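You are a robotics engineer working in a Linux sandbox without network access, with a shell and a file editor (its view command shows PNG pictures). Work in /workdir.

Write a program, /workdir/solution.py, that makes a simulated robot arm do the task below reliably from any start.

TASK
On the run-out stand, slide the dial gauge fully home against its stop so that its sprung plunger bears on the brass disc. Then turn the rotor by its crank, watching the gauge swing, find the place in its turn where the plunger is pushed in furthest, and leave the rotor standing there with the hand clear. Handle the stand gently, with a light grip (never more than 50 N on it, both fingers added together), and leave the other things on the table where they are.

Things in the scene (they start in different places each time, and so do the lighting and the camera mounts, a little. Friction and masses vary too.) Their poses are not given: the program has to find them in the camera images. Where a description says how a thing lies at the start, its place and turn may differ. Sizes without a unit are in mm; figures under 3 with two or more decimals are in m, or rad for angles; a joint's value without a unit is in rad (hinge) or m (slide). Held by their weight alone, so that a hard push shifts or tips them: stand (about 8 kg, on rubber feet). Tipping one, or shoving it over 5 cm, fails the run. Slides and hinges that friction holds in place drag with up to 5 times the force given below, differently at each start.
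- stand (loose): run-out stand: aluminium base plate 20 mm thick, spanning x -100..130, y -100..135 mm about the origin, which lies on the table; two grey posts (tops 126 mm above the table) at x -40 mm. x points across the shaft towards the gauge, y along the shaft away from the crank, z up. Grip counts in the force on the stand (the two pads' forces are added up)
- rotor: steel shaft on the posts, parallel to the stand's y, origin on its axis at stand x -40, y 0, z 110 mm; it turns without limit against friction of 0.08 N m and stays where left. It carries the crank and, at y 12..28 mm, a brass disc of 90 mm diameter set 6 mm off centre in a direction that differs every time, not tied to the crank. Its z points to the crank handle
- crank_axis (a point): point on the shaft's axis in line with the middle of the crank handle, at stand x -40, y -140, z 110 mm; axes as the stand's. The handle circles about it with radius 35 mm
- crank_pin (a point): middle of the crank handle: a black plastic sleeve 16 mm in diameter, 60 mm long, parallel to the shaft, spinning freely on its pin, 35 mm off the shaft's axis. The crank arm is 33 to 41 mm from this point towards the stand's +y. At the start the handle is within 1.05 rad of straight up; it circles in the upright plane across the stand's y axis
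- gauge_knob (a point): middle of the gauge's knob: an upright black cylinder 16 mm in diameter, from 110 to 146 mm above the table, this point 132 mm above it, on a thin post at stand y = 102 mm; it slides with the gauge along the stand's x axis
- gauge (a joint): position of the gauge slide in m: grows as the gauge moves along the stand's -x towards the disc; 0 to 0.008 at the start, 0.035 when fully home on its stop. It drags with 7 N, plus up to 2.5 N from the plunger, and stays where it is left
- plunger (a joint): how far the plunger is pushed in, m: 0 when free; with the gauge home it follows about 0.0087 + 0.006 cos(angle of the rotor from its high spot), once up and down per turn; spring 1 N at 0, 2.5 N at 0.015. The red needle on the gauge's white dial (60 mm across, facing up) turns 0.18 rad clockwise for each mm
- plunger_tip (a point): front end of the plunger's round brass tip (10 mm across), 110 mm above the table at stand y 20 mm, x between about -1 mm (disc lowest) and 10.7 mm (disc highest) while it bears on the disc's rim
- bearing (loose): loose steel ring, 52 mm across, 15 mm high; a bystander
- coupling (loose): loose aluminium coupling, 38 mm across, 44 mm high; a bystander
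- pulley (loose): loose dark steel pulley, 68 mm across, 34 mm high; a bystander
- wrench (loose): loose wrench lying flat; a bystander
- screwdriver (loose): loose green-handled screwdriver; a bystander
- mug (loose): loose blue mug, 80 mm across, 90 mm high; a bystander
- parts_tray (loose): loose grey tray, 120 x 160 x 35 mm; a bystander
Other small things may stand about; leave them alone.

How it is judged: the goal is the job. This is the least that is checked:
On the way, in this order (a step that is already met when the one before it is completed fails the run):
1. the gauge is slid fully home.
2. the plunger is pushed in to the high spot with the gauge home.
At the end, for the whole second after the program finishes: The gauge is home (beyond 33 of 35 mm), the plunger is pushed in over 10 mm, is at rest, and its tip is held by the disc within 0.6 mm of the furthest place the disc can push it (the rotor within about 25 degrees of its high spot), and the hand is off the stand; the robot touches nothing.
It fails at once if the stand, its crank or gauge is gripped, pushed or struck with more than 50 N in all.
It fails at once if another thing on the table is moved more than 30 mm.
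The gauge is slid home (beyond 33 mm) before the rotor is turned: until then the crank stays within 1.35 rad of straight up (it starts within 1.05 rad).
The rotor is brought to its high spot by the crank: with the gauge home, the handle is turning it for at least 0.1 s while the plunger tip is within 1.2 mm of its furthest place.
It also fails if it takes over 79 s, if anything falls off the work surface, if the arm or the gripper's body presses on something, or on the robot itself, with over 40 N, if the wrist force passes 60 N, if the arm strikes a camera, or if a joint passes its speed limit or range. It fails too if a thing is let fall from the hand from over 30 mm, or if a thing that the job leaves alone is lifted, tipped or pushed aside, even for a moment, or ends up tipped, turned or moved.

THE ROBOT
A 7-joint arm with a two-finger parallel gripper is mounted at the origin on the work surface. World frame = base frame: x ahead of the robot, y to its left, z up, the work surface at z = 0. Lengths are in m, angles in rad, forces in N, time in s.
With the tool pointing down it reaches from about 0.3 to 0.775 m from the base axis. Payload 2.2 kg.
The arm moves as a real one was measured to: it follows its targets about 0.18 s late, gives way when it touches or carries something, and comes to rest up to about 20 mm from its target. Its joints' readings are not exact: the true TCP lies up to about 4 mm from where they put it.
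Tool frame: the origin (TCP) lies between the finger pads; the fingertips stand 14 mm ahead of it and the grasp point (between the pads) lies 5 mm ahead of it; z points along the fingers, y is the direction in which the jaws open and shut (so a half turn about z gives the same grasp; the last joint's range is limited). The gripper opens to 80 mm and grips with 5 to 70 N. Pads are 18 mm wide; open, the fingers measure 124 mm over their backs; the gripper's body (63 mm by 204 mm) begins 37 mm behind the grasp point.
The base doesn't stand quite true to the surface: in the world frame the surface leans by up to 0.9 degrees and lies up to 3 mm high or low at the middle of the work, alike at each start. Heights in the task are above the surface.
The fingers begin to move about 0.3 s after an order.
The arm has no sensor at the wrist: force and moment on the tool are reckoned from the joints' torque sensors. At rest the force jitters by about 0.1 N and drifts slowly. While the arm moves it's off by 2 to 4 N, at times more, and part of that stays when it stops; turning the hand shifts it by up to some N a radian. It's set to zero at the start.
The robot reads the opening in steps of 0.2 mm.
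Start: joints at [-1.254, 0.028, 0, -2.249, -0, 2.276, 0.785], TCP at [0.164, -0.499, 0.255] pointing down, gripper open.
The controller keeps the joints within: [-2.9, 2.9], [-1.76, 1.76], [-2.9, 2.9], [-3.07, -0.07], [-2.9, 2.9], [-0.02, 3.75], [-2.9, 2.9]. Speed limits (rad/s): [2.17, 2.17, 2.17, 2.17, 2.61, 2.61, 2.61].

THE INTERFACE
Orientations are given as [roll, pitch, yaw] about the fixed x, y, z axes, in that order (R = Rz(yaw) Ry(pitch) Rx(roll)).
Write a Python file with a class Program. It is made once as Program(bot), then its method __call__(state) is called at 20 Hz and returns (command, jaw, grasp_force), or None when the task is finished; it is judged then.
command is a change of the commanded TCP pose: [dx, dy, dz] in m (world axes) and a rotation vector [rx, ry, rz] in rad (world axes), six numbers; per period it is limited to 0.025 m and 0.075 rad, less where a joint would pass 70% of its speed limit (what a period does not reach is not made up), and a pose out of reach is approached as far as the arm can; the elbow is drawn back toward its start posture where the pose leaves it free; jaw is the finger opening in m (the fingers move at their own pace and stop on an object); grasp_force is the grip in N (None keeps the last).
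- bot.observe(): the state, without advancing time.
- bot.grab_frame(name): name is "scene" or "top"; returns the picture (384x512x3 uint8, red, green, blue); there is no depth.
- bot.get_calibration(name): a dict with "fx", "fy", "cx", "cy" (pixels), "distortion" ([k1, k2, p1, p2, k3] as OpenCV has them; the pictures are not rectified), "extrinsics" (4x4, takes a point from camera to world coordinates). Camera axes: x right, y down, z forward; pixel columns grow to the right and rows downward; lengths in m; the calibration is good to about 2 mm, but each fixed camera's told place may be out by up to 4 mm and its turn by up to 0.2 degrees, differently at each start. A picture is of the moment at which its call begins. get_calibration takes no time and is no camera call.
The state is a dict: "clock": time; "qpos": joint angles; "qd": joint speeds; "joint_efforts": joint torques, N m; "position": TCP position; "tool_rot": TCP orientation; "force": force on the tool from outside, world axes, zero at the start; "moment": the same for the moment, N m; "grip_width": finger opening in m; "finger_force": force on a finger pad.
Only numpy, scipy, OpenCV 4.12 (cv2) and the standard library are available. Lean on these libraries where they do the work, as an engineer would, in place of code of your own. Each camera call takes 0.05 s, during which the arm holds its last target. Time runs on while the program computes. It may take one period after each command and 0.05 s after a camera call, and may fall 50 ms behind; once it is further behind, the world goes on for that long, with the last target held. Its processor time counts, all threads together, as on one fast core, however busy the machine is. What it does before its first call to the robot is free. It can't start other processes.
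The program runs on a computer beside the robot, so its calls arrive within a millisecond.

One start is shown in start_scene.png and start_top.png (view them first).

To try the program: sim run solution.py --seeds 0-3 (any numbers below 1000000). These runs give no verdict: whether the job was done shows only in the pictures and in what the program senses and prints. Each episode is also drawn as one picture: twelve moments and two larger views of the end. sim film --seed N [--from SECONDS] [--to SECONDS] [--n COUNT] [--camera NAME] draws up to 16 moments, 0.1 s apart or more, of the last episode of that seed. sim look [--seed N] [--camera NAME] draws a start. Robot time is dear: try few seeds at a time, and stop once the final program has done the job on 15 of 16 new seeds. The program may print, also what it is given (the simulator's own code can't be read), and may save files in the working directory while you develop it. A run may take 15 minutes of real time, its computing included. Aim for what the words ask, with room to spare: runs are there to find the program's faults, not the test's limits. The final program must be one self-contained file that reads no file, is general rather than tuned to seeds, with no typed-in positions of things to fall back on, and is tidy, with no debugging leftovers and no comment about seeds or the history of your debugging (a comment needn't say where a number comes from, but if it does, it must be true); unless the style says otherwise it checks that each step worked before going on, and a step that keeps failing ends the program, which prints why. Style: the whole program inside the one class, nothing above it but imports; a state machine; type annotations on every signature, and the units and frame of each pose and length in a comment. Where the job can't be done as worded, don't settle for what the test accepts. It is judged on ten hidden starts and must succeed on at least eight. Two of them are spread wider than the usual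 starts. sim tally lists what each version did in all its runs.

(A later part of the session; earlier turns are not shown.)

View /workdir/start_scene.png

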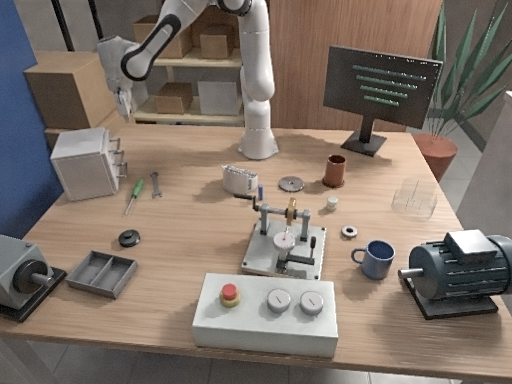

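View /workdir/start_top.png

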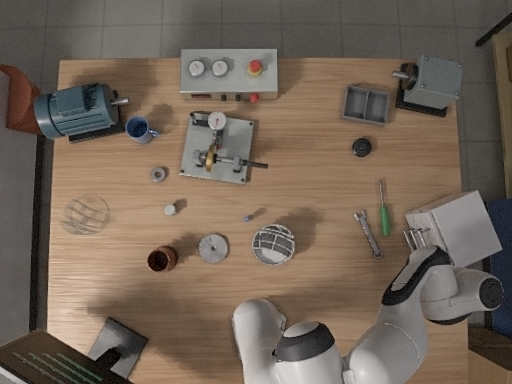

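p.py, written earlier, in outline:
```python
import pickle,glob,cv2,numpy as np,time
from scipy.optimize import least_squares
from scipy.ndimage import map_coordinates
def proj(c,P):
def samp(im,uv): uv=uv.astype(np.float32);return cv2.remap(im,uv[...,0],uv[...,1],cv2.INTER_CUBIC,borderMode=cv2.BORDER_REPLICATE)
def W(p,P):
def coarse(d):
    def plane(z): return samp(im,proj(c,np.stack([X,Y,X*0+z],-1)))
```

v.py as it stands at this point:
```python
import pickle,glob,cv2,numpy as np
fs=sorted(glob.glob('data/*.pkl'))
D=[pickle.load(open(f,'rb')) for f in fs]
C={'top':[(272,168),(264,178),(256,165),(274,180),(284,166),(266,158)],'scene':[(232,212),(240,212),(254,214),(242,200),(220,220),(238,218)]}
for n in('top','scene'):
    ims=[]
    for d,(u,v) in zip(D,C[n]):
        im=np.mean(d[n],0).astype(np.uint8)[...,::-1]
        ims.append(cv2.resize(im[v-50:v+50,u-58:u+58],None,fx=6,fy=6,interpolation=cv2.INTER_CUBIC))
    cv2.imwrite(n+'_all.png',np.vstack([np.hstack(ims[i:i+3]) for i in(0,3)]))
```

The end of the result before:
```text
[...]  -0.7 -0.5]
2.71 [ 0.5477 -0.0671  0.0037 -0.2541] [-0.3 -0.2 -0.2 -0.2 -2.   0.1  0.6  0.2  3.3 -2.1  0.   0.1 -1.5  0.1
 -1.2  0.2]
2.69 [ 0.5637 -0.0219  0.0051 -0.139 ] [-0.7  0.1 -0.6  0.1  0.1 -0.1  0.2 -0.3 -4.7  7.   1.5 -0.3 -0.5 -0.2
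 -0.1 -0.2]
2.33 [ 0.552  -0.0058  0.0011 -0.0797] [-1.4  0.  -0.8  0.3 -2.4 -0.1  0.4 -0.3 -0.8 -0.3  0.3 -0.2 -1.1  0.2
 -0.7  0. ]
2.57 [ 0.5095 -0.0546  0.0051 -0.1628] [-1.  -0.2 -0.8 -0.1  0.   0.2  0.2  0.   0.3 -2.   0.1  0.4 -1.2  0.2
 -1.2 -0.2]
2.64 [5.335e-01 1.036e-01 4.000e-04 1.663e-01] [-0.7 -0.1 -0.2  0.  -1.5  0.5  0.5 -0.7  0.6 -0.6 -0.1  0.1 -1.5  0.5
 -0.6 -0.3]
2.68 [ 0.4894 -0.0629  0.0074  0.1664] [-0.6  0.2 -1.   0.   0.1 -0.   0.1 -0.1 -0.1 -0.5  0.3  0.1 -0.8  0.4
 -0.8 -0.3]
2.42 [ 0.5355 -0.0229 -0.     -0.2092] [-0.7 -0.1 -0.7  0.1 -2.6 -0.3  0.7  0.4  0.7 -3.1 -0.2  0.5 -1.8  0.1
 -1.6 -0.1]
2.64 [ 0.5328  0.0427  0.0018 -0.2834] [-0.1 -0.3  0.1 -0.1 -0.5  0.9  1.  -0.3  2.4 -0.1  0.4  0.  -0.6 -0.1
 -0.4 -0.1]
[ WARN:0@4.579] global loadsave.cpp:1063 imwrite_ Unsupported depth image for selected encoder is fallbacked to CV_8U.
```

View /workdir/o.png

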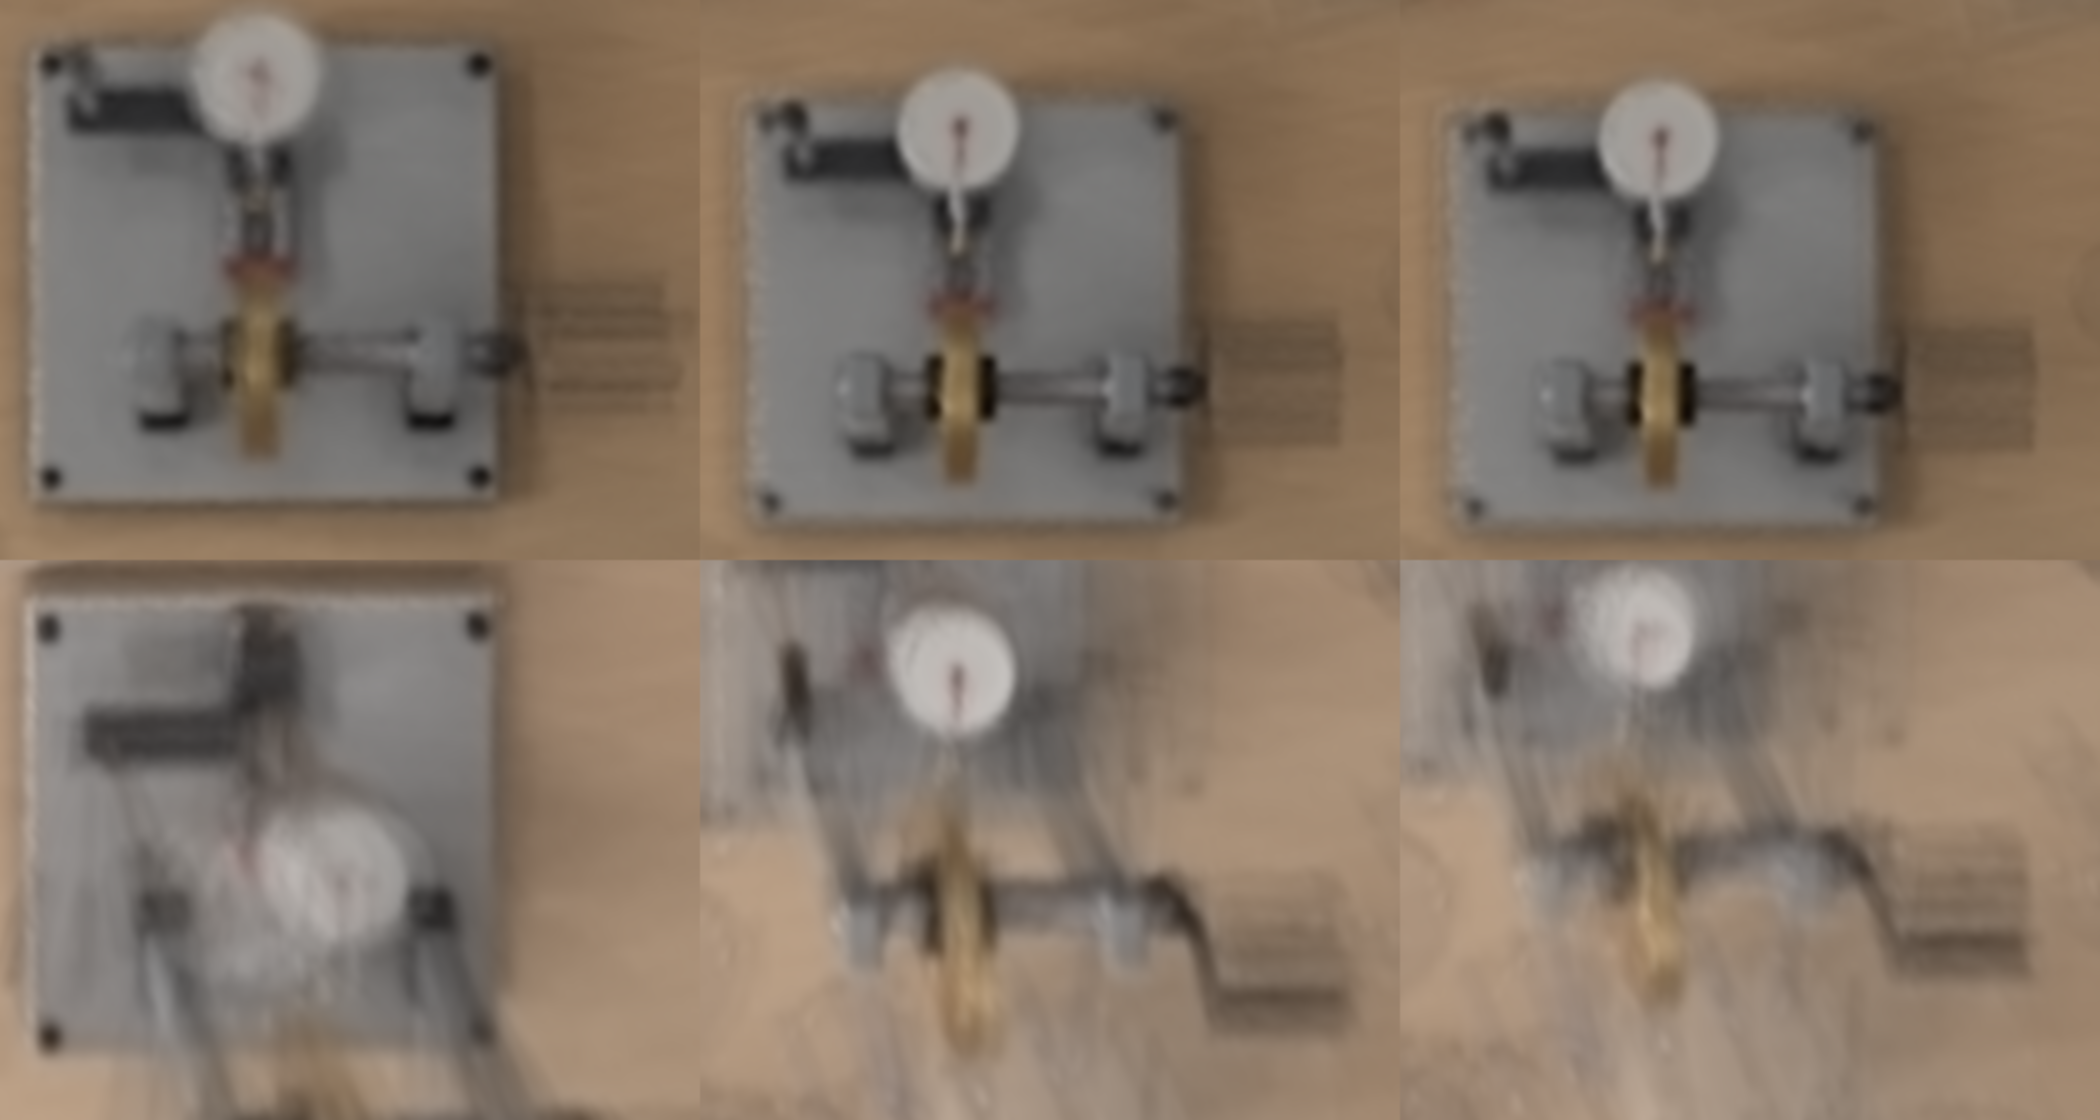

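```bash
cd /workdir; cat > p2.py <<'E'
from p import *
PP=np.load('pp.npy');N=('top','scene')
def red(im): return (im[...,0]-.5*(im[...,1]+im[...,2]))/im.mean(-1)
def dial(im,c,p,z=.123,x0=.088):
    a=np.linspace(0,2*np.pi,48,endpoint=False);U=np.stack([np.cos(a),np.sin(a),0*a],-1)
    g=im.min(-1)
    xs,ys=np.meshgrid(np.arange(-.012,.012,.0005)+x0,np.arange(-.008,.008,.0005)+.02,indexing='ij')
    C=np.stack([xs,ys,xs*0+z],-1).reshape(-1,1,3)
    s=np.sqrt(np.maximum(0,samp(g,proj(c,W(p,C+.0275*U)))-samp(g,proj(c,W(p,C+.033*U))))).mean(1)
    ce=C[s.argmax(),0]
    # hub
    uv=proj(c,W(p,ce));V,Uu=np.mgrid[:384,:512];k=im[...,1];m=((Uu-uv[0])**2+(V-uv[1])**2)<25
    s=np.maximum(0,np.median(k[m])-k)**2*m
    for _ in range(10):
        w=s*np.exp(-((Uu-uv[0])**2+(V-uv[1])**2)/(2*1.2**2));uv=np.array([(w*Uu).sum(),(w*V).sum()])/w.sum()
    return proj(c,W(p,ce)),uv
O=[]
for d,p in zip(D,PP):
    o={}
    for n in N:
        im=np.mean(d[n],0).astype(np.float32);c=d['cal'][n]
        a,b=dial(im,c,p)
        o[n]=np.array([blob(im,u) for u in proj(c,W(p,B))]+[b]);print((a-b).round(2),end='')
    print();O.append(o)
def f(v):
    ix,iy,zd,yd=v[:4];r=[]
    Bb=np.array([[-.1+ix,-.1+iy,.021],[.13-ix,-.1+iy,.021],[.13-ix,.135-iy,.021],[-.1+ix,.135-iy,.021],[0,yd,zd]])
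    for i,(d,o) in enumerate(zip(D,O)):
        q=v[4+9*i:13+9*i];Bb[4,0]=q[4]
        for j,n in enumerate(N):
            w=np.ones((5,1));w[2 if j==0 else 0]=.05
            r+=[(w*(proj(d['cal'][n],W(q[:4],Bb))+q[5+2*j:7+2*j]-o[n])).ravel(),q[5+2*j:7+2*j]*.15]
    return np.concatenate(r)
v=np.r_[.012,.012,.123,.02,np.concatenate([np.r_[p,.088,0,0,0,0] for p in PP])]
r=least_squares(f,v,loss='soft_l1',f_scale=.2,x_scale='jac');np.set_printoptions(suppress=True,linewidth=200)
print(r.x[:4]);print(r.x[4:].reshape(-1,9).round(4));print(r.fun.reshape(len(D),-1).round(1))
PP=r.x[4:].reshape(-1,9);R={n:[] for n in N}
for d,q in zip(D,PP):
  for j,n in enumerate(N):
    im=np.mean(d[n],0).astype(np.float32)
    X,Y=np.meshgrid(np.arange(.05,-.05,-.00025)+q[4],np.arange(.14,-.03,-.00025),indexing='ij')
    R[n].append([samp(im,proj(d['cal'][n],W(q[:4],np.stack([X,Y,X*0+z],-1)))+q[5+2*j:7+2*j]) for z in(r.x[2],.146)])
cv2.imwrite('o.png',np.vstack([np.hstack(np.mean(R[n],0)) for n in R])[...,::-1].clip(0,255).astype(np.uint8))
E
python3 p2.py
```

View /workdir/o.png

```text
[-0.8   0.33][0.24 0.55]
[-0.57 -0.07][0.32 1.44]
[-0.76  0.16][0.2  0.71]
[-0.64  0.27][0.62 0.76]
[-0.8   0.39][0.72 0.53]
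[-0.59  0.06][0.51 1.22]
[-0.56  0.35][0.42 0.63]
[-0.55  0.11][0.27 0.59]
[-0.61  0.56][0.39 0.66]
[-0.66 -0.01][0.5 1. ]
[-0.56  0.32][0.35 0.72]
[-0.4   0.24][0.33 0.64]
[0.0122353  0.01002422 0.12092939 0.01964857]
[[ 0.5253 -0.0409  0.0086 -0.2912  0.087  -0.4475 -1.0332  0.3455 -0.5338]
 [ 0.5121 -0.0068  0.008   0.267   0.0845 -1.3163  1.3175 -0.6364  1.6665]
 [ 0.5443  0.0144  0.0047 -0.2434  0.0904  0.0728 -1.9734  0.7848  0.9788]
 [ 0.4697 -0.0121  0.0066  0.0506  0.088   0.5697 -1.2605 -0.0526  1.9357]
 [ 0.5496 -0.0662  0.0038 -0.252   0.0855  0.0303  0.6202  0.3979 -0.5352]
 [ 0.567  -0.0229  0.0073 -0.1316  0.0883 -0.1423  1.1028 -0.154   0.0472]
 [ 0.5518 -0.0065  0.0076 -0.0713  0.0856  0.0577  0.2527  0.3705  1.5118]
 [ 0.5085 -0.0553  0.0061 -0.1626  0.0912  0.1179 -0.1208  0.6931  0.3715]
 [ 0.5304  0.1051  0.0059  0.1742  0.0878  0.4289 -0.2887 -0.078   1.834 ]
 [ 0.487  -0.0629  0.0072  0.1666  0.0838  0.3405 -0.6451  0.16    0.3672]
 [ 0.5354 -0.02    0.0061 -0.2103  0.0863  0.7969  0.0553  0.2338  1.0936]
 [ 0.532   0.0423  0.0041 -0.2783  0.0911 -0.6777  0.0793 -0.0584  0.692 ]]
[[-0.  -0.   0.2 -0.  -0.2 -0.  -0.   0.1 -0.1  0.  -0.1 -0.2  0.1 -0.1  0.  -0.2  0.2  0.2 -0.1  0.  -0.1 -0.   0.1 -0.1]
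 [ 0.  -0.1 -0.  -0.   0.  -0.  -0.1  0.   0.1  0.1 -0.2  0.2 -0.  -0.   0.1 -0.1 -0.1  0.2 -0.  -0.2  0.1  0.1 -0.1  0.2]
 [ 0.1 -0.1  0.   0.2 -0.1  0.1 -0.  -0.  -0.1  0.   0.  -0.3  0.1 -0.3 -0.1 -0.2  0.1  0.2 -0.  -0.1 -0.   0.1  0.1  0.1]
 [ 0.  -0.1 -0.1  0.1 -0.   0.   0.   0.   0.1 -0.   0.1 -0.2 -0.  -0.  -0.1  0.1 -0.1  0.1  0.1 -0.3  0.   0.  -0.   0.3]
 [ 0.1 -0.1  0.   0.  -0.1  0.  -0.1  0.2 -0.1 -0.1  0.   0.1  0.2 -0.1  0.1 -0.2 -0.2  0.1 -0.1  0.1  0.2 -0.   0.1 -0.1]
 [ 0.2  0.  -0.1  0.1 -0.   0.  -0.2 -0.1  0.1 -0.1 -0.   0.2 -0.3  0.4  0.3  0.  -0.1  0.1 -0.1 -0.  -0.  -0.1 -0.   0. ]
 [-0.2 -0.  -0.1  0.1 -0.2  0.   0.2  0.   0.1 -0.   0.   0.  -0.1  0.  -0.1 -0.1  0.1  0.1 -0.1  0.   0.1 -0.   0.1  0.2]
 [-0.1  0.   0.   0.1 -0.   0.  -0.  -0.   0.1 -0.1  0.  -0.   0.  -0.1  0.1  0.2  0.   0.1 -0.2 -0.1  0.  -0.1  0.1  0.1]
 [ 0.  -0.1  0.1  0.  -0.1  0.1 -0.   0.  -0.1  0.   0.1 -0.   0.  -0.   0.   0.1 -0.1  0.   0.1 -0.3 -0.   0.  -0.   0.3]
 [ 0.2  0.  -0.1 -0.  -0.   0.  -0.1 -0.   0.   0.   0.1 -0.1 -0.  -0.   0.1 -0.1  0.   0.3 -0.  -0.3 -0.1  0.1  0.   0.1]
 [-0.1 -0.1  0.1  0.1 -0.2 -0.   0.   0.  -0.1 -0.   0.1  0.   0.1 -0.2  0.1  0.1 -0.1  0.1  0.  -0.1 -0.1 -0.   0.   0.2]
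 [ 0.  -0.  -0.1  0.1 -0.1  0.1 -0.  -0.1  0.1  0.1 -0.1  0.   0.1  0.  -0.2 -0.1  0.2 -0.  -0.   0.   0.1  0.1 -0.   0.1]]
```

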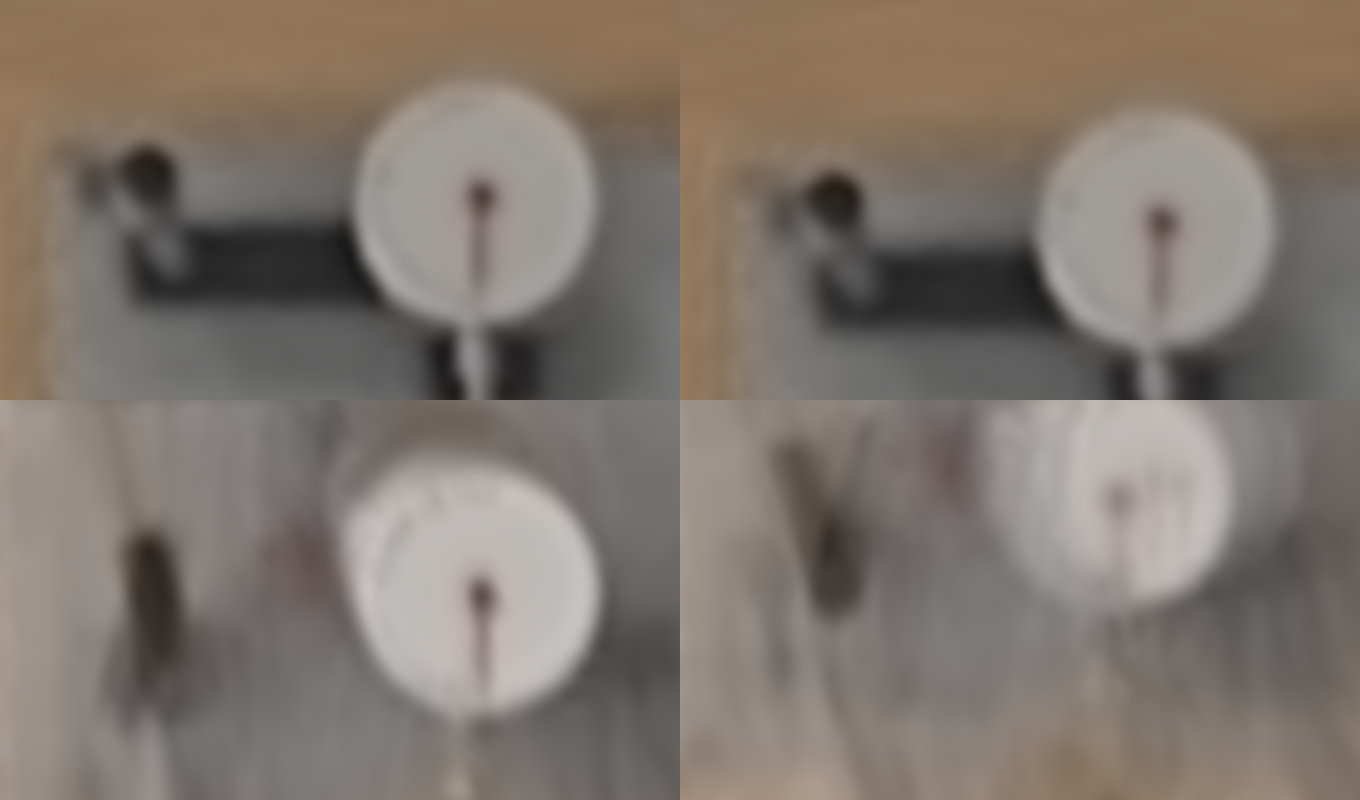

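```bash
cd /workdir; echo "np.save('pp2.npy',PP)" >> p2.py; python3 p2.py >/dev/null; cat > p3.py <<'E'
from p import *
PP=np.load('pp2.npy');N=('top','scene');H=[]
for d,q in zip(D,PP):
    xs,zs=np.meshgrid(np.arange(-.085,.005,.0005),np.arange(.1,.16,.0005),indexing='ij')
    C=np.stack([xs.ravel()[:,None]+np.zeros(9),np.linspace(-.165,-.118,9)+0*xs.ravel()[:,None],zs.ravel()[:,None]+np.zeros(9)],-1)
    tot=0
    for j,n in enumerate(N):
        g=np.log(np.mean(d[n],0).astype(np.float32).mean(-1)+10);c=d['cal'][n]
        P=W(q[:4],C);ay=W(np.r_[0,0,0,q[3]],[0,1,0]);s=np.cross(P-c['extrinsics'][:3,3],ay);s/=np.linalg.norm(s,axis=-1,keepdims=True)
        f=lambda o:samp(g,proj(c,P+o*s)+q[5+2*j:7+2*j])
        tot=tot+np.sqrt(np.maximum(f(.011)-f(.005),0)*np.maximum(f(-.011)-f(-.005),0)).mean(1)
    i=tot.argmax();H.append((xs.ravel()[i],zs.ravel()[i]));print(H[-1],tot[i])
H=np.array(H);r=least_squares(lambda c:np.hypot(*(H-c).T)-.035,[-.04,.11]);print(r.x,r.fun.round(4))
E
python3 p3.py
```

```text
(np.float64(-0.01999999999999995), np.float64(0.13550000000000004)) 1.3364153
(np.float64(-0.05249999999999998), np.float64(0.13950000000000004)) 1.4509921
(np.float64(-0.03349999999999996), np.float64(0.14200000000000004)) 1.394144
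(np.float64(-0.06599999999999999), np.float64(0.13200000000000003)) 1.7197448
(np.float64(-0.03399999999999996), np.float64(0.14150000000000004)) 1.378711
(np.float64(-0.06799999999999999), np.float64(0.12850000000000003)) 1.9641379
(np.float64(-0.012499999999999942), np.float64(0.12750000000000003)) 1.5374873
(np.float64(-0.05449999999999998), np.float64(0.14050000000000004)) 1.6826813
(np.float64(-0.018499999999999947), np.float64(0.13400000000000004)) 1.7919768
(np.float64(-0.026499999999999954), np.float64(0.13850000000000004)) 1.9330845
(np.float64(-0.04049999999999997), np.float64(0.14200000000000004)) 1.3627281
(np.float64(-0.06399999999999999), np.float64(0.13550000000000004)) 1.3499228
[-0.04119622  0.10734641] [ 0.0002 -0.0009  0.0005 -0.     -0.0001 -0.0009  0.0001  0.0007  0.
 -0.0006 -0.0003  0.0012]
```

```bash
cd /workdir; cat > solution.py <<'E'
from typing import Any, Callable, Optional

import cv2
import numpy as np
from scipy.optimize import least_squares
from scipy.spatial.transform import Rotation


class Program:
    """Slides the dial gauge home, then cranks the rotor to its high spot.

    Lengths are in m, angles in rad, forces in N and times in s. "World" is the robot's base
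    frame. "Stand" is the stand's frame: x towards the gauge, y away from the crank, z up.
    The crank angle is 0 with the handle straight up and grows towards stand +x.
    Each state is a method that runs once a period, may move self.goal and may enter another.
    """

    # Geometry of the stand: m, stand frame.
    BOLTS = np.array([[-0.088, -0.090, 0.0237], [0.118, -0.090, 0.0237],
                      [0.118, 0.125, 0.0237], [-0.088, 0.125, 0.0237]])  # corner bolt heads
    DIAL_HOME = np.array([0.0565, 0.020, 0.1236])  # needle's hub with the gauge home
    KNOB_Y, KNOB_Z = 0.102, 0.130  # where the knob is pushed; its x is that of the hub
    AXIS = np.array([-0.041, -0.150, 0.110])  # on the shaft's axis, in line with the grip
    CRANK_RADIUS = 0.035
    ROD_RADIUS = 0.008  # of the knob and of the handle
    TRAVEL_Z = 0.215  # TCP height at which the hand clears the stand

    # Gauge.
    NEEDLE_GAIN = 180.0  # rad per m of plunger travel
    ECCENTRICITY = 0.006  # m
    PEAK_READING = 0.0147  # m of plunger travel at the high spot with the gauge home

    # Hand.
    PAD_AHEAD = 0.005  # m from the TCP to the pads' middle, along tool z
    JAW_WIDE, JAW_CRANK = 0.080, 0.050  # m
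    GRIP = 12.0  # N on each pad
    LAG = 0.2  # s by which the arm follows its target

    CAMERAS = ("top", "scene")
    MAX_TRIES = 3

    def __init__(self, bot: Any) -> None:
        self.bot = bot
        self.calibration = {name: bot.get_calibration(name) for name in self.CAMERAS}
        self.shift = {name: np.zeros(2) for name in self.CAMERAS}  # px, calibration error
        self.origin = np.zeros(3)  # m, world: the stand's origin
        self.axes = np.eye(3)  # takes stand directions to world directions
        self.heading = 0.0  # rad, world yaw of the stand's x axis
        self.read(bot.observe())
        self.goal = self.tcp.copy()  # m, world: where the TCP should be
        self.goal_yaw = self.rotation.as_euler("xyz")[2]  # rad, world; the tool points down
        self.trim = np.zeros(3)  # m, world: added to the goal to make up for the arm's give
        self.sent = self.goal.copy()  # m, world: sum of the commands so far
        self.sent_yaw = self.goal_yaw
        self.jaw, self.grip = self.JAW_WIDE, self.GRIP
        self.tries: dict[str, int] = {}
        self.state: Optional[Callable[[], None]] = None
        self.enter(self.locate)

    def __call__(self, state: dict) -> Optional[tuple[np.ndarray, float, float]]:
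        self.dt = float(np.clip(state["clock"] - self.now, 0.05, 0.1))
        self.read(state)
        self.state()
        if self.state is None:
            return None
        step = self.limit(self.goal + self.trim - self.sent, 0.024)  # m, world
        turn = float(np.clip(self.goal_yaw - self.sent_yaw, -0.07, 0.07))  # rad, about world z
        self.sent = self.sent + step
        self.sent_yaw += turn
        return np.r_[step, 0.0, 0.0, turn], self.jaw, self.grip

    # ------------------------------------------------------------------ bookkeeping

    def read(self, state: dict) -> None:
        self.now = state["clock"]
        self.tcp = np.array(state["position"])  # m, world
        self.rotation = Rotation.from_euler("xyz", state["tool_rot"])  # tool to world
        self.force = np.array(state["force"])  # N, world
        self.width = state["grip_width"]  # m

    def enter(self, state: Optional[Callable[[], None]]) -> None:
        self.state, self.entered = state, self.now

    def elapsed(self) -> float:
        return self.now - self.entered

    def stop(self, why: str) -> None:
        print(f"Stopped: {why}")
        self.enter(None)

    def retry(self, why: str, state: Callable[[], None]) -> None:
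        """Enters the state for another try, unless the step has failed too often."""
        self.tries[why] = self.tries.get(why, 0) + 1
        if self.tries[why] >= self.MAX_TRIES:
            self.stop(why)
        else:
            print(f"Trying again: {why}")
            self.enter(state)

    @staticmethod
    def limit(vector: np.ndarray, length: float) -> np.ndarray:
        return vector * min(1.0, length / max(np.linalg.norm(vector), 1e-9))

    @staticmethod
    def wrap(angle: float) -> float:
        return (angle + np.pi) % (2 * np.pi) - np.pi

    def to_world(self, points: np.ndarray) -> np.ndarray:
        """Points (..., 3) in m, from the stand frame to the world frame."""
        return np.asarray(points) @ self.axes.T + self.origin

    def to_stand(self, points: np.ndarray) -> np.ndarray:
        """Points (..., 3) in m, from the world frame to the stand frame."""
        return (points - self.origin) @ self.axes

    def place_stand(self, pose: np.ndarray) -> None:
        """Sets the stand's pose: [x, y, z] in m and yaw in rad, world frame."""
        self.origin, self.heading = np.array(pose[:3]), pose[3]
        self.axes = Rotation.from_euler("z", pose[3]).as_matrix()

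    @staticmethod
    def radial(angle: Any) -> np.ndarray:
        """Unit vectors (..., 3), stand frame, from the shaft to the handle at crank angles."""
        return np.stack([np.sin(angle), np.zeros_like(angle), np.cos(angle)], -1)

    # ------------------------------------------------------------------ vision

    def picture(self, name: str, count: int) -> np.ndarray:
        """Mean of several frames, RGB."""
        return np.mean([self.bot.grab_frame(name) for _ in range(count)], 0, dtype=np.float32)

    def project(self, name: str, points: np.ndarray) -> np.ndarray:
        """Pixels (..., 2) of points (..., 3) given in m, world frame."""
        cal = self.calibration[name]
        pose = np.asarray(cal["extrinsics"])
        local = (points - pose[:3, 3]) @ pose[:3, :3]
        x, y = local[..., 0] / local[..., 2], local[..., 1] / local[..., 2]
        k1, k2, p1, p2, k3 = cal["distortion"]
        r2 = x * x + y * y
        gain = 1 + r2 * (k1 + r2 * (k2 + r2 * k3))
        u = x * gain + 2 * p1 * x * y + p2 * (r2 + 2 * x * x)
        v = y * gain + 2 * p2 * x * y + p1 * (r2 + 2 * y * y)
        return np.stack([cal["fx"] * u + cal["cx"], cal["fy"] * v + cal["cy"]], -1) + self.shift[name]

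    def sample(self, name: str, image: np.ndarray, points: np.ndarray) -> np.ndarray:
        """Image values at a grid of points (rows, columns, 3) given in m, world frame."""
        pixels = self.project(name, points).astype(np.float32)
        return cv2.remap(image, pixels, None, cv2.INTER_CUBIC, borderMode=cv2.BORDER_REPLICATE)

    @staticmethod
    def dark_spots(grey: np.ndarray) -> np.ndarray:
        """How much darker each pixel is than its surroundings, 0 to 1."""
        closed = cv2.morphologyEx(grey, cv2.MORPH_CLOSE, np.ones((7, 7), np.uint8))
        return 1 - np.maximum(grey, 0) / np.maximum(closed, 1)

    @staticmethod
    def spot_centre(weight: np.ndarray, pixel: np.ndarray, sigma: float) -> np.ndarray:
        """Centre, in px, of the spot of weight that lies nearest a pixel (mean shift)."""
        centre = np.round(pixel)
        patch = cv2.getRectSubPix(weight, (17, 17), tuple(centre))
        grid = np.stack(np.meshgrid(np.arange(-8, 9), np.arange(-8, 9)), -1) + centre
        for _ in range(10):
            near = (patch + 1e-9) * np.exp(-((grid - pixel) ** 2).sum(-1) / (2 * sigma ** 2))
            pixel = np.tensordot(near, grid, 2) / near.sum()
        return pixel

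    def search_stand(self, image: np.ndarray) -> np.ndarray:
        """Rough pose [x, y, z in m, yaw in rad; world] from the bolts, the disc and the dial."""
        cell = 0.003  # m
        x, y = np.meshgrid(np.arange(0.15, 0.95, cell), np.arange(-0.5, 0.5, cell), indexing="ij")
        plate, upper = (self.sample("top", image, np.stack([x, y, np.full_like(x, z)], -1))
                        for z in (self.BOLTS[0, 2], self.DIAL_HOME[2]))
        bolt = np.sqrt(cv2.GaussianBlur(self.dark_spots(plate.mean(-1)), (0, 0), 1.2).clip(0))
        white = cv2.blur(upper.min(-1), (11, 11))
        white = (white / np.percentile(white, 99)).clip(0, 1)
        tint = (upper[..., 0] - upper[..., 2]) / (upper.sum(-1) + 1)
        brass = cv2.blur(tint, (3, 3)) - cv2.blur(tint, (21, 21))
        cues = [(bolt, point) for point in self.BOLTS]
        cues.append((white, self.DIAL_HOME + [0.031, 0, 0]))
        cues += [((2 * brass).clip(0, 0.25), [self.AXIS[0] + dx, self.DIAL_HOME[1], 0])
                 for dx in (-0.025, 0.0, 0.025)]
        best, pose = -np.inf, np.zeros(4)
        for yaw in np.arange(-np.pi / 2, np.pi / 2, 0.025):
            turn, score = Rotation.from_euler("z", yaw), 0
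            for cue, point in cues:
                row, column, _ = turn.apply(point) / cell
                move = np.float32([[1, 0, -column], [0, 1, -row]])
                score = score + cv2.warpAffine(cue, move, cue.shape[::-1], flags=cv2.INTER_NEAREST)
            at = np.unravel_index(score.argmax(), score.shape)
            if score[at] > best:
                best, pose = score[at], np.array([x[at], y[at], 0.0, yaw])
        return pose

    def fit_stand(self, images: dict[str, np.ndarray], pose: np.ndarray) -> int:
        """Fits the pose (m, rad; world) and the cameras' shifts; returns how many bolts agree."""
        spots = {name: (self.dark_spots(image.mean(-1)) - 0.2).clip(0)
                 for name, image in images.items()}
        # The knob crowds one bolt in the top view and a post hides one in the scene view.
        trust = np.array([[1, 1, 0.1, 1], [0.1, 1, 1, 1]])[..., None]

        def predict(values: np.ndarray) -> np.ndarray:
            self.place_stand(values)
            self.shift = dict(zip(self.CAMERAS, values[4:].reshape(2, 2)))
            return np.array([self.project(name, self.to_world(self.BOLTS)) for name in self.CAMERAS])

        def misfit(values: np.ndarray) -> np.ndarray:
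            return np.r_[(trust * (predict(values) - seen)).ravel(), 0.15 * values[4:],
                         20 * values[2]]

        values = np.r_[pose, np.zeros(4)]
        for sigma in (2.2, 1.5):
            seen = np.array([[self.spot_centre(spots[name], pixel, sigma) for pixel in pixels]
                             for name, pixels in zip(self.CAMERAS, predict(values))])
            values = least_squares(misfit, values, loss="soft_l1", f_scale=0.2, x_scale="jac").x
        return int((np.linalg.norm(predict(values) - seen, axis=-1) < 0.8).sum())

    def find_hub(self, name: str, image: np.ndarray) -> Optional[np.ndarray]:
        """The needle's hub in m, stand frame, or None if the dial isn't seen."""
        green = np.ascontiguousarray(image[..., 1])
        around = np.linspace(0, 2 * np.pi, 36, endpoint=False)
        ring = np.stack([np.cos(around), np.sin(around), np.zeros_like(around)], -1)
        places = self.DIAL_HOME + np.arange(-0.008, 0.044, 0.001)[:, None, None] * [1, 0, 0]
        hub, face = (self.sample(name, green, self.to_world(places + radius * ring))
                     for radius in (0.001, 0.016))
        contrast = np.percentile(face, 25, axis=1) - hub.mean(1)
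        best = contrast.argmax()
        if contrast[best] < 0.15 * np.median(face[best]):
            return None
        start = places[best, 0]
        weight = (np.median(face[best]) - green).clip(0) ** 2
        pixel = self.spot_centre(weight, self.project(name, self.to_world(start)), 1.0)
        fit = least_squares(lambda xy: self.project(name, self.to_world([*xy, start[2]])) - pixel,
                            start[:2])
        return np.r_[fit.x, start[2]]

    def find_crank(self, images: dict[str, np.ndarray], angles: np.ndarray) -> Optional[float]:
        """The one among the crank angles at which the handle shows as a dark bar, if any."""
        along = np.linspace(-0.015, 0.032, 12)[:, None] * [0, 1, 0]  # m, stand, from the grip
        line = self.to_world(self.AXIS + self.CRANK_RADIUS * self.radial(angles)[:, None] + along)
        score = np.zeros(len(angles))
        for name, image in images.items():
            shade = np.log(image.mean(-1) + 10)
            sight = line - np.asarray(self.calibration[name]["extrinsics"])[:3, 3]
            across = np.cross(sight, self.axes[:, 1])
            across /= np.linalg.norm(across, axis=-1, keepdims=True)
            left, right = ((self.sample(name, shade, line + side * 0.011 * across)
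                            - self.sample(name, shade, line + side * 0.005 * across)).clip(0)
                           for side in (-1, 1))
            score += np.sqrt(left * right).mean(1)
        return float(angles[score.argmax()]) if score.max() > 0.4 else None

    def read_gauge(self, image: np.ndarray) -> Optional[float]:
        """Plunger travel in m shown by the needle in the scene view, or None if it isn't seen."""
        green = np.ascontiguousarray(image[..., 1])
        swing = np.arange(-0.4, 3.2, 0.02)  # rad, clockwise from stand -x
        out = np.stack([-np.cos(swing), np.sin(swing), np.zeros_like(swing)], -1)[:, None]
        line = self.hub + np.linspace(0.008, 0.020, 9)[:, None] * out
        aside = 0.0045 * np.cross(out, [0, 0, 1])
        left, middle, right = (self.sample("scene", green, self.to_world(line + side * aside))
                               for side in (-1, 0, 1))
        ridge = (1 - 2 * middle / (left + right + 1)).mean(1)
        if ridge.max() < 0.05:
            return None
        weight = (ridge - 0.5 * ridge.max()).clip(0) * (abs(swing - swing[ridge.argmax()]) < 0.4)
        return float(np.average(swing, weights=weight)) / self.NEEDLE_GAIN

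    # ------------------------------------------------------------------ free motion

    def move(self, point: np.ndarray, speed: float, tolerance: float,
             then: Callable[[], None]) -> None:
        """Starts a straight move to a point (m, stand frame) with the jaws along stand x.

        The speed is the mean in m/s; the move is done within the tolerance, in m, of the point.
        """
        self.start, self.end = self.goal.copy(), self.to_world(point)  # m, world
        self.start_yaw, self.end_yaw = self.goal_yaw, self.heading + np.pi / 2  # rad, world
        self.duration = max(np.linalg.norm(self.end - self.start) / speed,
                            abs(self.end_yaw - self.start_yaw) / 0.75, 0.4)
        self.tolerance, self.then = tolerance, then
        self.enter(self.moving)

    def moving(self) -> None:
        part = min(self.elapsed() / self.duration, 1.0)
        part = part * part * (3 - 2 * part)
        self.goal = self.start + part * (self.end - self.start)
        self.goal_yaw = self.start_yaw + part * (self.end_yaw - self.start_yaw)
        overtime = self.elapsed() - self.duration - self.LAG
        if overtime > 0:
            error = self.end - self.tcp
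            self.trim = self.limit(self.trim + 2.0 * self.dt * error, 0.04)
            if np.linalg.norm(error) < self.tolerance:
                self.enter(self.then)
            elif overtime > 4.0:
                self.stop("the hand did not reach its place")

    def above(self, point: np.ndarray) -> np.ndarray:
        """The point (m, stand frame) raised to the travel height."""
        return np.r_[point[:2], self.TRAVEL_Z]

    # ------------------------------------------------------------------ states: looking

    def locate(self) -> None:
        images = {name: self.picture(name, 3) for name in self.CAMERAS}
        self.shift = {name: np.zeros(2) for name in self.CAMERAS}
        bolts = self.fit_stand(images, self.search_stand(images["top"]))
        self.hub = self.find_hub("scene", images["scene"])  # m, stand
        self.crank = self.find_crank(images, np.arange(-1.4, 1.4, 0.01))  # rad
        if bolts < 5 or self.hub is None or self.crank is None:
            self.retry("the stand was not found", self.locate)
        else:
            self.enter(self.over_knob)

    # ------------------------------------------------------------------ states: the gauge

    def behind_knob(self) -> np.ndarray:
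        """TCP (m, stand frame) with the outer pad of the open hand 14 mm short of the knob."""
        x = self.hub[0] + self.ROD_RADIUS + 0.014 - self.JAW_WIDE / 2
        return np.array([x, self.KNOB_Y, self.KNOB_Z + self.PAD_AHEAD])

    def over_knob(self) -> None:
        self.jaw = self.JAW_WIDE
        self.move(self.above(self.behind_knob()), 0.2, 0.003, self.down_to_knob)

    def down_to_knob(self) -> None:
        self.move(self.behind_knob(), 0.07, 0.002, self.start_push)

    def start_push(self) -> None:
        self.tare = self.force.copy()
        self.enter(self.pushing)

    def pushing(self) -> None:
        push = (self.force - self.tare) @ self.axes[:, 0]
        self.goal = self.goal - 0.015 * self.dt * self.axes[:, 0]
        if push > 36 or self.elapsed() > 9:
            self.goal = self.tcp.copy()
            self.move(self.to_stand(self.tcp) + [0.012, 0, 0], 0.03, 0.004, self.up_from_knob)

    def up_from_knob(self) -> None:
        self.move(self.above(self.to_stand(self.goal)), 0.1, 0.01, self.check_gauge)

    def check_gauge(self) -> None:
        self.hub = self.find_hub("scene", self.picture("scene", 3))
        self.enter(self.over_handle)

    # ------------------------------------------------------------------ states: the crank

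    def at_handle(self) -> np.ndarray:
        """TCP (m, stand frame) with the handle between the pads."""
        return self.AXIS + self.CRANK_RADIUS * self.radial(self.crank) + [0, 0, self.PAD_AHEAD]

    def over_handle(self) -> None:
        self.jaw = self.JAW_CRANK
        self.move(self.above(self.at_handle()), 0.17, 0.003, self.down_to_handle)

    def down_to_handle(self) -> None:
        self.move(self.at_handle(), 0.07, 0.0015, self.gripping)

    def gripping(self) -> None:
        self.jaw = 0.0
        if self.elapsed() > 1.5:
            self.centre = self.at_handle() - self.CRANK_RADIUS * self.radial(self.crank)
            self.first = self.crank
            self.readings = []
            self.tare = self.force.copy()
            self.enter(self.surveying)

    def surveying(self) -> None:
        self.crank += 0.5 * self.dt
        self.goal = self.to_world(self.at_handle())
        if int(self.now * 20) % 4 == 0:
            self.readings.append((self.now, self.read_gauge(self.picture("scene", 1))))
        if self.crank > self.first + 6.6 or np.linalg.norm(self.force - self.tare) > 25:
            self.enter(self.releasing)

    def releasing(self) -> None:
        self.jaw = self.JAW_CRANK
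        if self.elapsed() > 1.0:
            self.move(self.above(self.to_stand(self.tcp)), 0.1, 0.01, self.finish)

    def finish(self) -> None:
        self.enter(None)
E
cat > mk.sh <<'E'
#!/bin/bash
# builds dev.py = solution + logging subclass
cp solution.py dev.py
cat >> dev.py <<'P'

import pickle, time
Base = Program
class Program(Base):
    def __init__(s, bot):
        s.log=[]; s.frames=[]; s.last=None
        Base.__init__(s, bot)
    def picture(s,name,count):
        im=Base.picture(s,name,count); s.frames.append((s.now,name,count,im.astype(np.float16) if count>1 else im.astype(np.uint8))); return im
    def __call__(s, st):
        r=Base.__call__(s,st)
        nm=s.state.__name__ if s.state else 'end'
        s.log.append(dict(st,state=nm,goal=s.goal.copy(),sent=s.sent.copy(),crank=getattr(s,'crank',0)))
        if r is None:
            keep={k:v for k,v in s.__dict__.items() if k not in('bot','state','then','last') and not callable(v)}
            fn='/workdir/logs/%d_%04d.pkl'%(time.time()%1e6,round(s.origin[0]*1e4))
            pickle.dump(keep,open(fn,'wb')); print(fn,s.origin.round(4),round(s.heading,3),s.hub)
        return r
P
E
chmod +x mk.sh; mkdir -p logs; ./mk.sh
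cat > t.py <<'E'
import pickle,glob,numpy as np,time,sys
from solution import Program
np.set_printoptions(suppress=True,precision=4,linewidth=200)
class Bot:
    def __init__(s,d): s.d=d;s.i=0
    def observe(s): return s.d['st']
    def get_calibration(s,n): return s.d['cal'][n]
    def grab_frame(s,n): s.i+=1;return s.d[n][s.i%4]
for f in sorted(glob.glob('data/*.pkl')):
    d=pickle.load(open(f,'rb'));p=Program(Bot(d));t=time.process_time();p(d['st']);t=time.process_time()-t
    print(p.state.__name__,p.origin,round(p.heading,3),p.hub,p.find_hub('top',p.picture('top',3)),round(p.crank,2),round(1e3*p.read_gauge(p.picture('scene',1)),2),round(t,2))
E
python3 t.py
```

```text
over_knob [ 0.5249 -0.041   0.004 ] -0.291 [0.0869 0.0198 0.1236] [0.0875 0.0193 0.1236] 0.64 -0.24 0.18
over_knob [ 0.5111 -0.0066  0.002 ] 0.266 [0.0835 0.0194 0.1236] [0.0852 0.02   0.1236] -0.34 -0.15 0.18
over_knob [0.5438 0.0149 0.0005] -0.243 [0.0901 0.0194 0.1236] [0.0909 0.0191 0.1236] 0.21 -0.06 0.19
over_knob [ 0.4695 -0.0121  0.0022] 0.05 [0.0883 0.0195 0.1236] [0.0886 0.0201 0.1236] -0.79 -0.19 0.19
over_knob [ 0.5489 -0.0651  0.0007] -0.252 [0.0862 0.0189 0.1236] [0.0853 0.0191 0.1236] 0.2 0.05 0.17
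over_knob [ 0.5664 -0.0232  0.004 ] -0.133 [0.0891 0.0199 0.1236] [0.0881 0.0202 0.1236] -0.9 -0.1 0.18
over_knob [ 0.5514 -0.0066  0.0035] -0.072 [0.0861 0.0194 0.1236] [0.0857 0.0203 0.1236] 0.95 -0.0 0.18
over_knob [ 0.5083 -0.0552  0.0036] -0.163 [0.0926 0.0198 0.1236] [0.0908 0.02   0.1236] -0.4 -0.05 0.18
over_knob [0.5301 0.1051 0.0012] 0.174 [0.0878 0.0199 0.1236] [0.0883 0.0195 0.1236] 0.7 0.01 0.18
over_knob [ 0.489  -0.0643  0.0054] 0.164 [0.085  0.021  0.1236] [0.0839 0.0201 0.1236] 0.46 0.26 0.19
over_knob [ 0.5351 -0.0202  0.0027] -0.21 [0.0866 0.0202 0.1236] [0.0865 0.0193 0.1236] 0.02 -0.23 0.17
over_knob [ 0.531   0.0425 -0.0014] -0.279 [0.0907 0.0189 0.1236] [0.0918 0.0202 0.1236] -0.7 0.03 0.17
```

```bash
cd /workdir; time sim run dev.py --seeds 0; cat > l.py <<'E'
import pickle,glob,numpy as np,sys
np.set_printoptions(suppress=True,precision=1,linewidth=200,floatmode='fixed')
f=sorted(glob.glob('logs/*.pkl'))[int(sys.argv[1])] if len(sys.argv[1])<4 else sys.argv[1]
d=pickle.load(open(f,'rb'));A=d['axes'];o=d['origin'];n=int(sys.argv[2]);last=None
t0,t1=(float(sys.argv[3]),float(sys.argv[4])) if len(sys.argv)>3 else (0,99)
from scipy.spatial.transform import Rotation as R
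F=lambda v:' '.join('%6.1f'%x for x in v)
for i,l in enumerate(d['log']):
    if (i%n==0 or l['state']!=last) and t0<=l['clock']<=t1:
        z=R.from_euler('xyz',l['tool_rot']).as_matrix()[:,2]@A
        print('%5.2f %-10s'%(l['clock'],l['state'][:10]),'p',F((l['position']-o)@A*1e3),'| g-p',F((l['goal']-l['position'])@A*1e3),'| s-p',F((l['sent']-l['position'])@A*1e3),'| F',F(l['force']@A),'| w %.1f ff %.1f'%(l['grip_width']*1e3,l['finger_force']),'tilt',F(np.degrees(z[:2])))
    last=l['state']
E
python3 l.py -1 4; ls pics
```

```text
seed 0: stopped at 26.45 s: the program stopped with an error, or used up its computing time (26.45 s, 0.15 s of it while the program computed)
  peaks (forces smoothed over 0.04 s; joint_speed as a share of its limit): {'wrist_N': 30.26, 'joint_speed': 0.21}
  printed:
    Traceback (most recent call last):
      File "/workdir/dev.py", line 392, in __call__
        r=Base.__call__(s,st)
      File "/workdir/dev.py", line 63, in __call__
        self.state()
        ~~~~~~~~~~^^
      File "/workdir/dev.py", line 371, in surveying
        self.readings.append((self.now, self.read_gauge(self.picture("scene", 1))))
                                        ~~~~~~~~~~~~~~~^^^^^^^^^^^^^^^^^^^^^^^^^^
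      File "/workdir/dev.py", line 257, in read_gauge
        line = self.hub + np.linspace(0.008, 0.020, 9)[:, None] * out
               ~~~~~~~~~^~~~~~~~~~~~~~~~~~~~~~~~~~~~~~~~~~~~~~~~~~~~~
    TypeError: unsupported operand type(s) for +: 'NoneType' and 'float'
seed 0 drawn, picture: /workdir/pics/film_15_0.png
1 run
film_15_0.png

real	0m29.901s
user	0m0.027s
sys	0m0.004s
Traceback (most recent call last):
  File "/workdir/l.py", line 3, in <module>
    f=sorted(glob.glob('logs/*.pkl'))[int(sys.argv[1])] if len(sys.argv[1])<4 else sys.argv[1]
      ~~~~~~~~~~~~~~~~~~~~~~~~~~~~~~~^^^^^^^^^^^^^^^^^^
IndexError: list index out of range
```

View /workdir/pics/film_15_0.png

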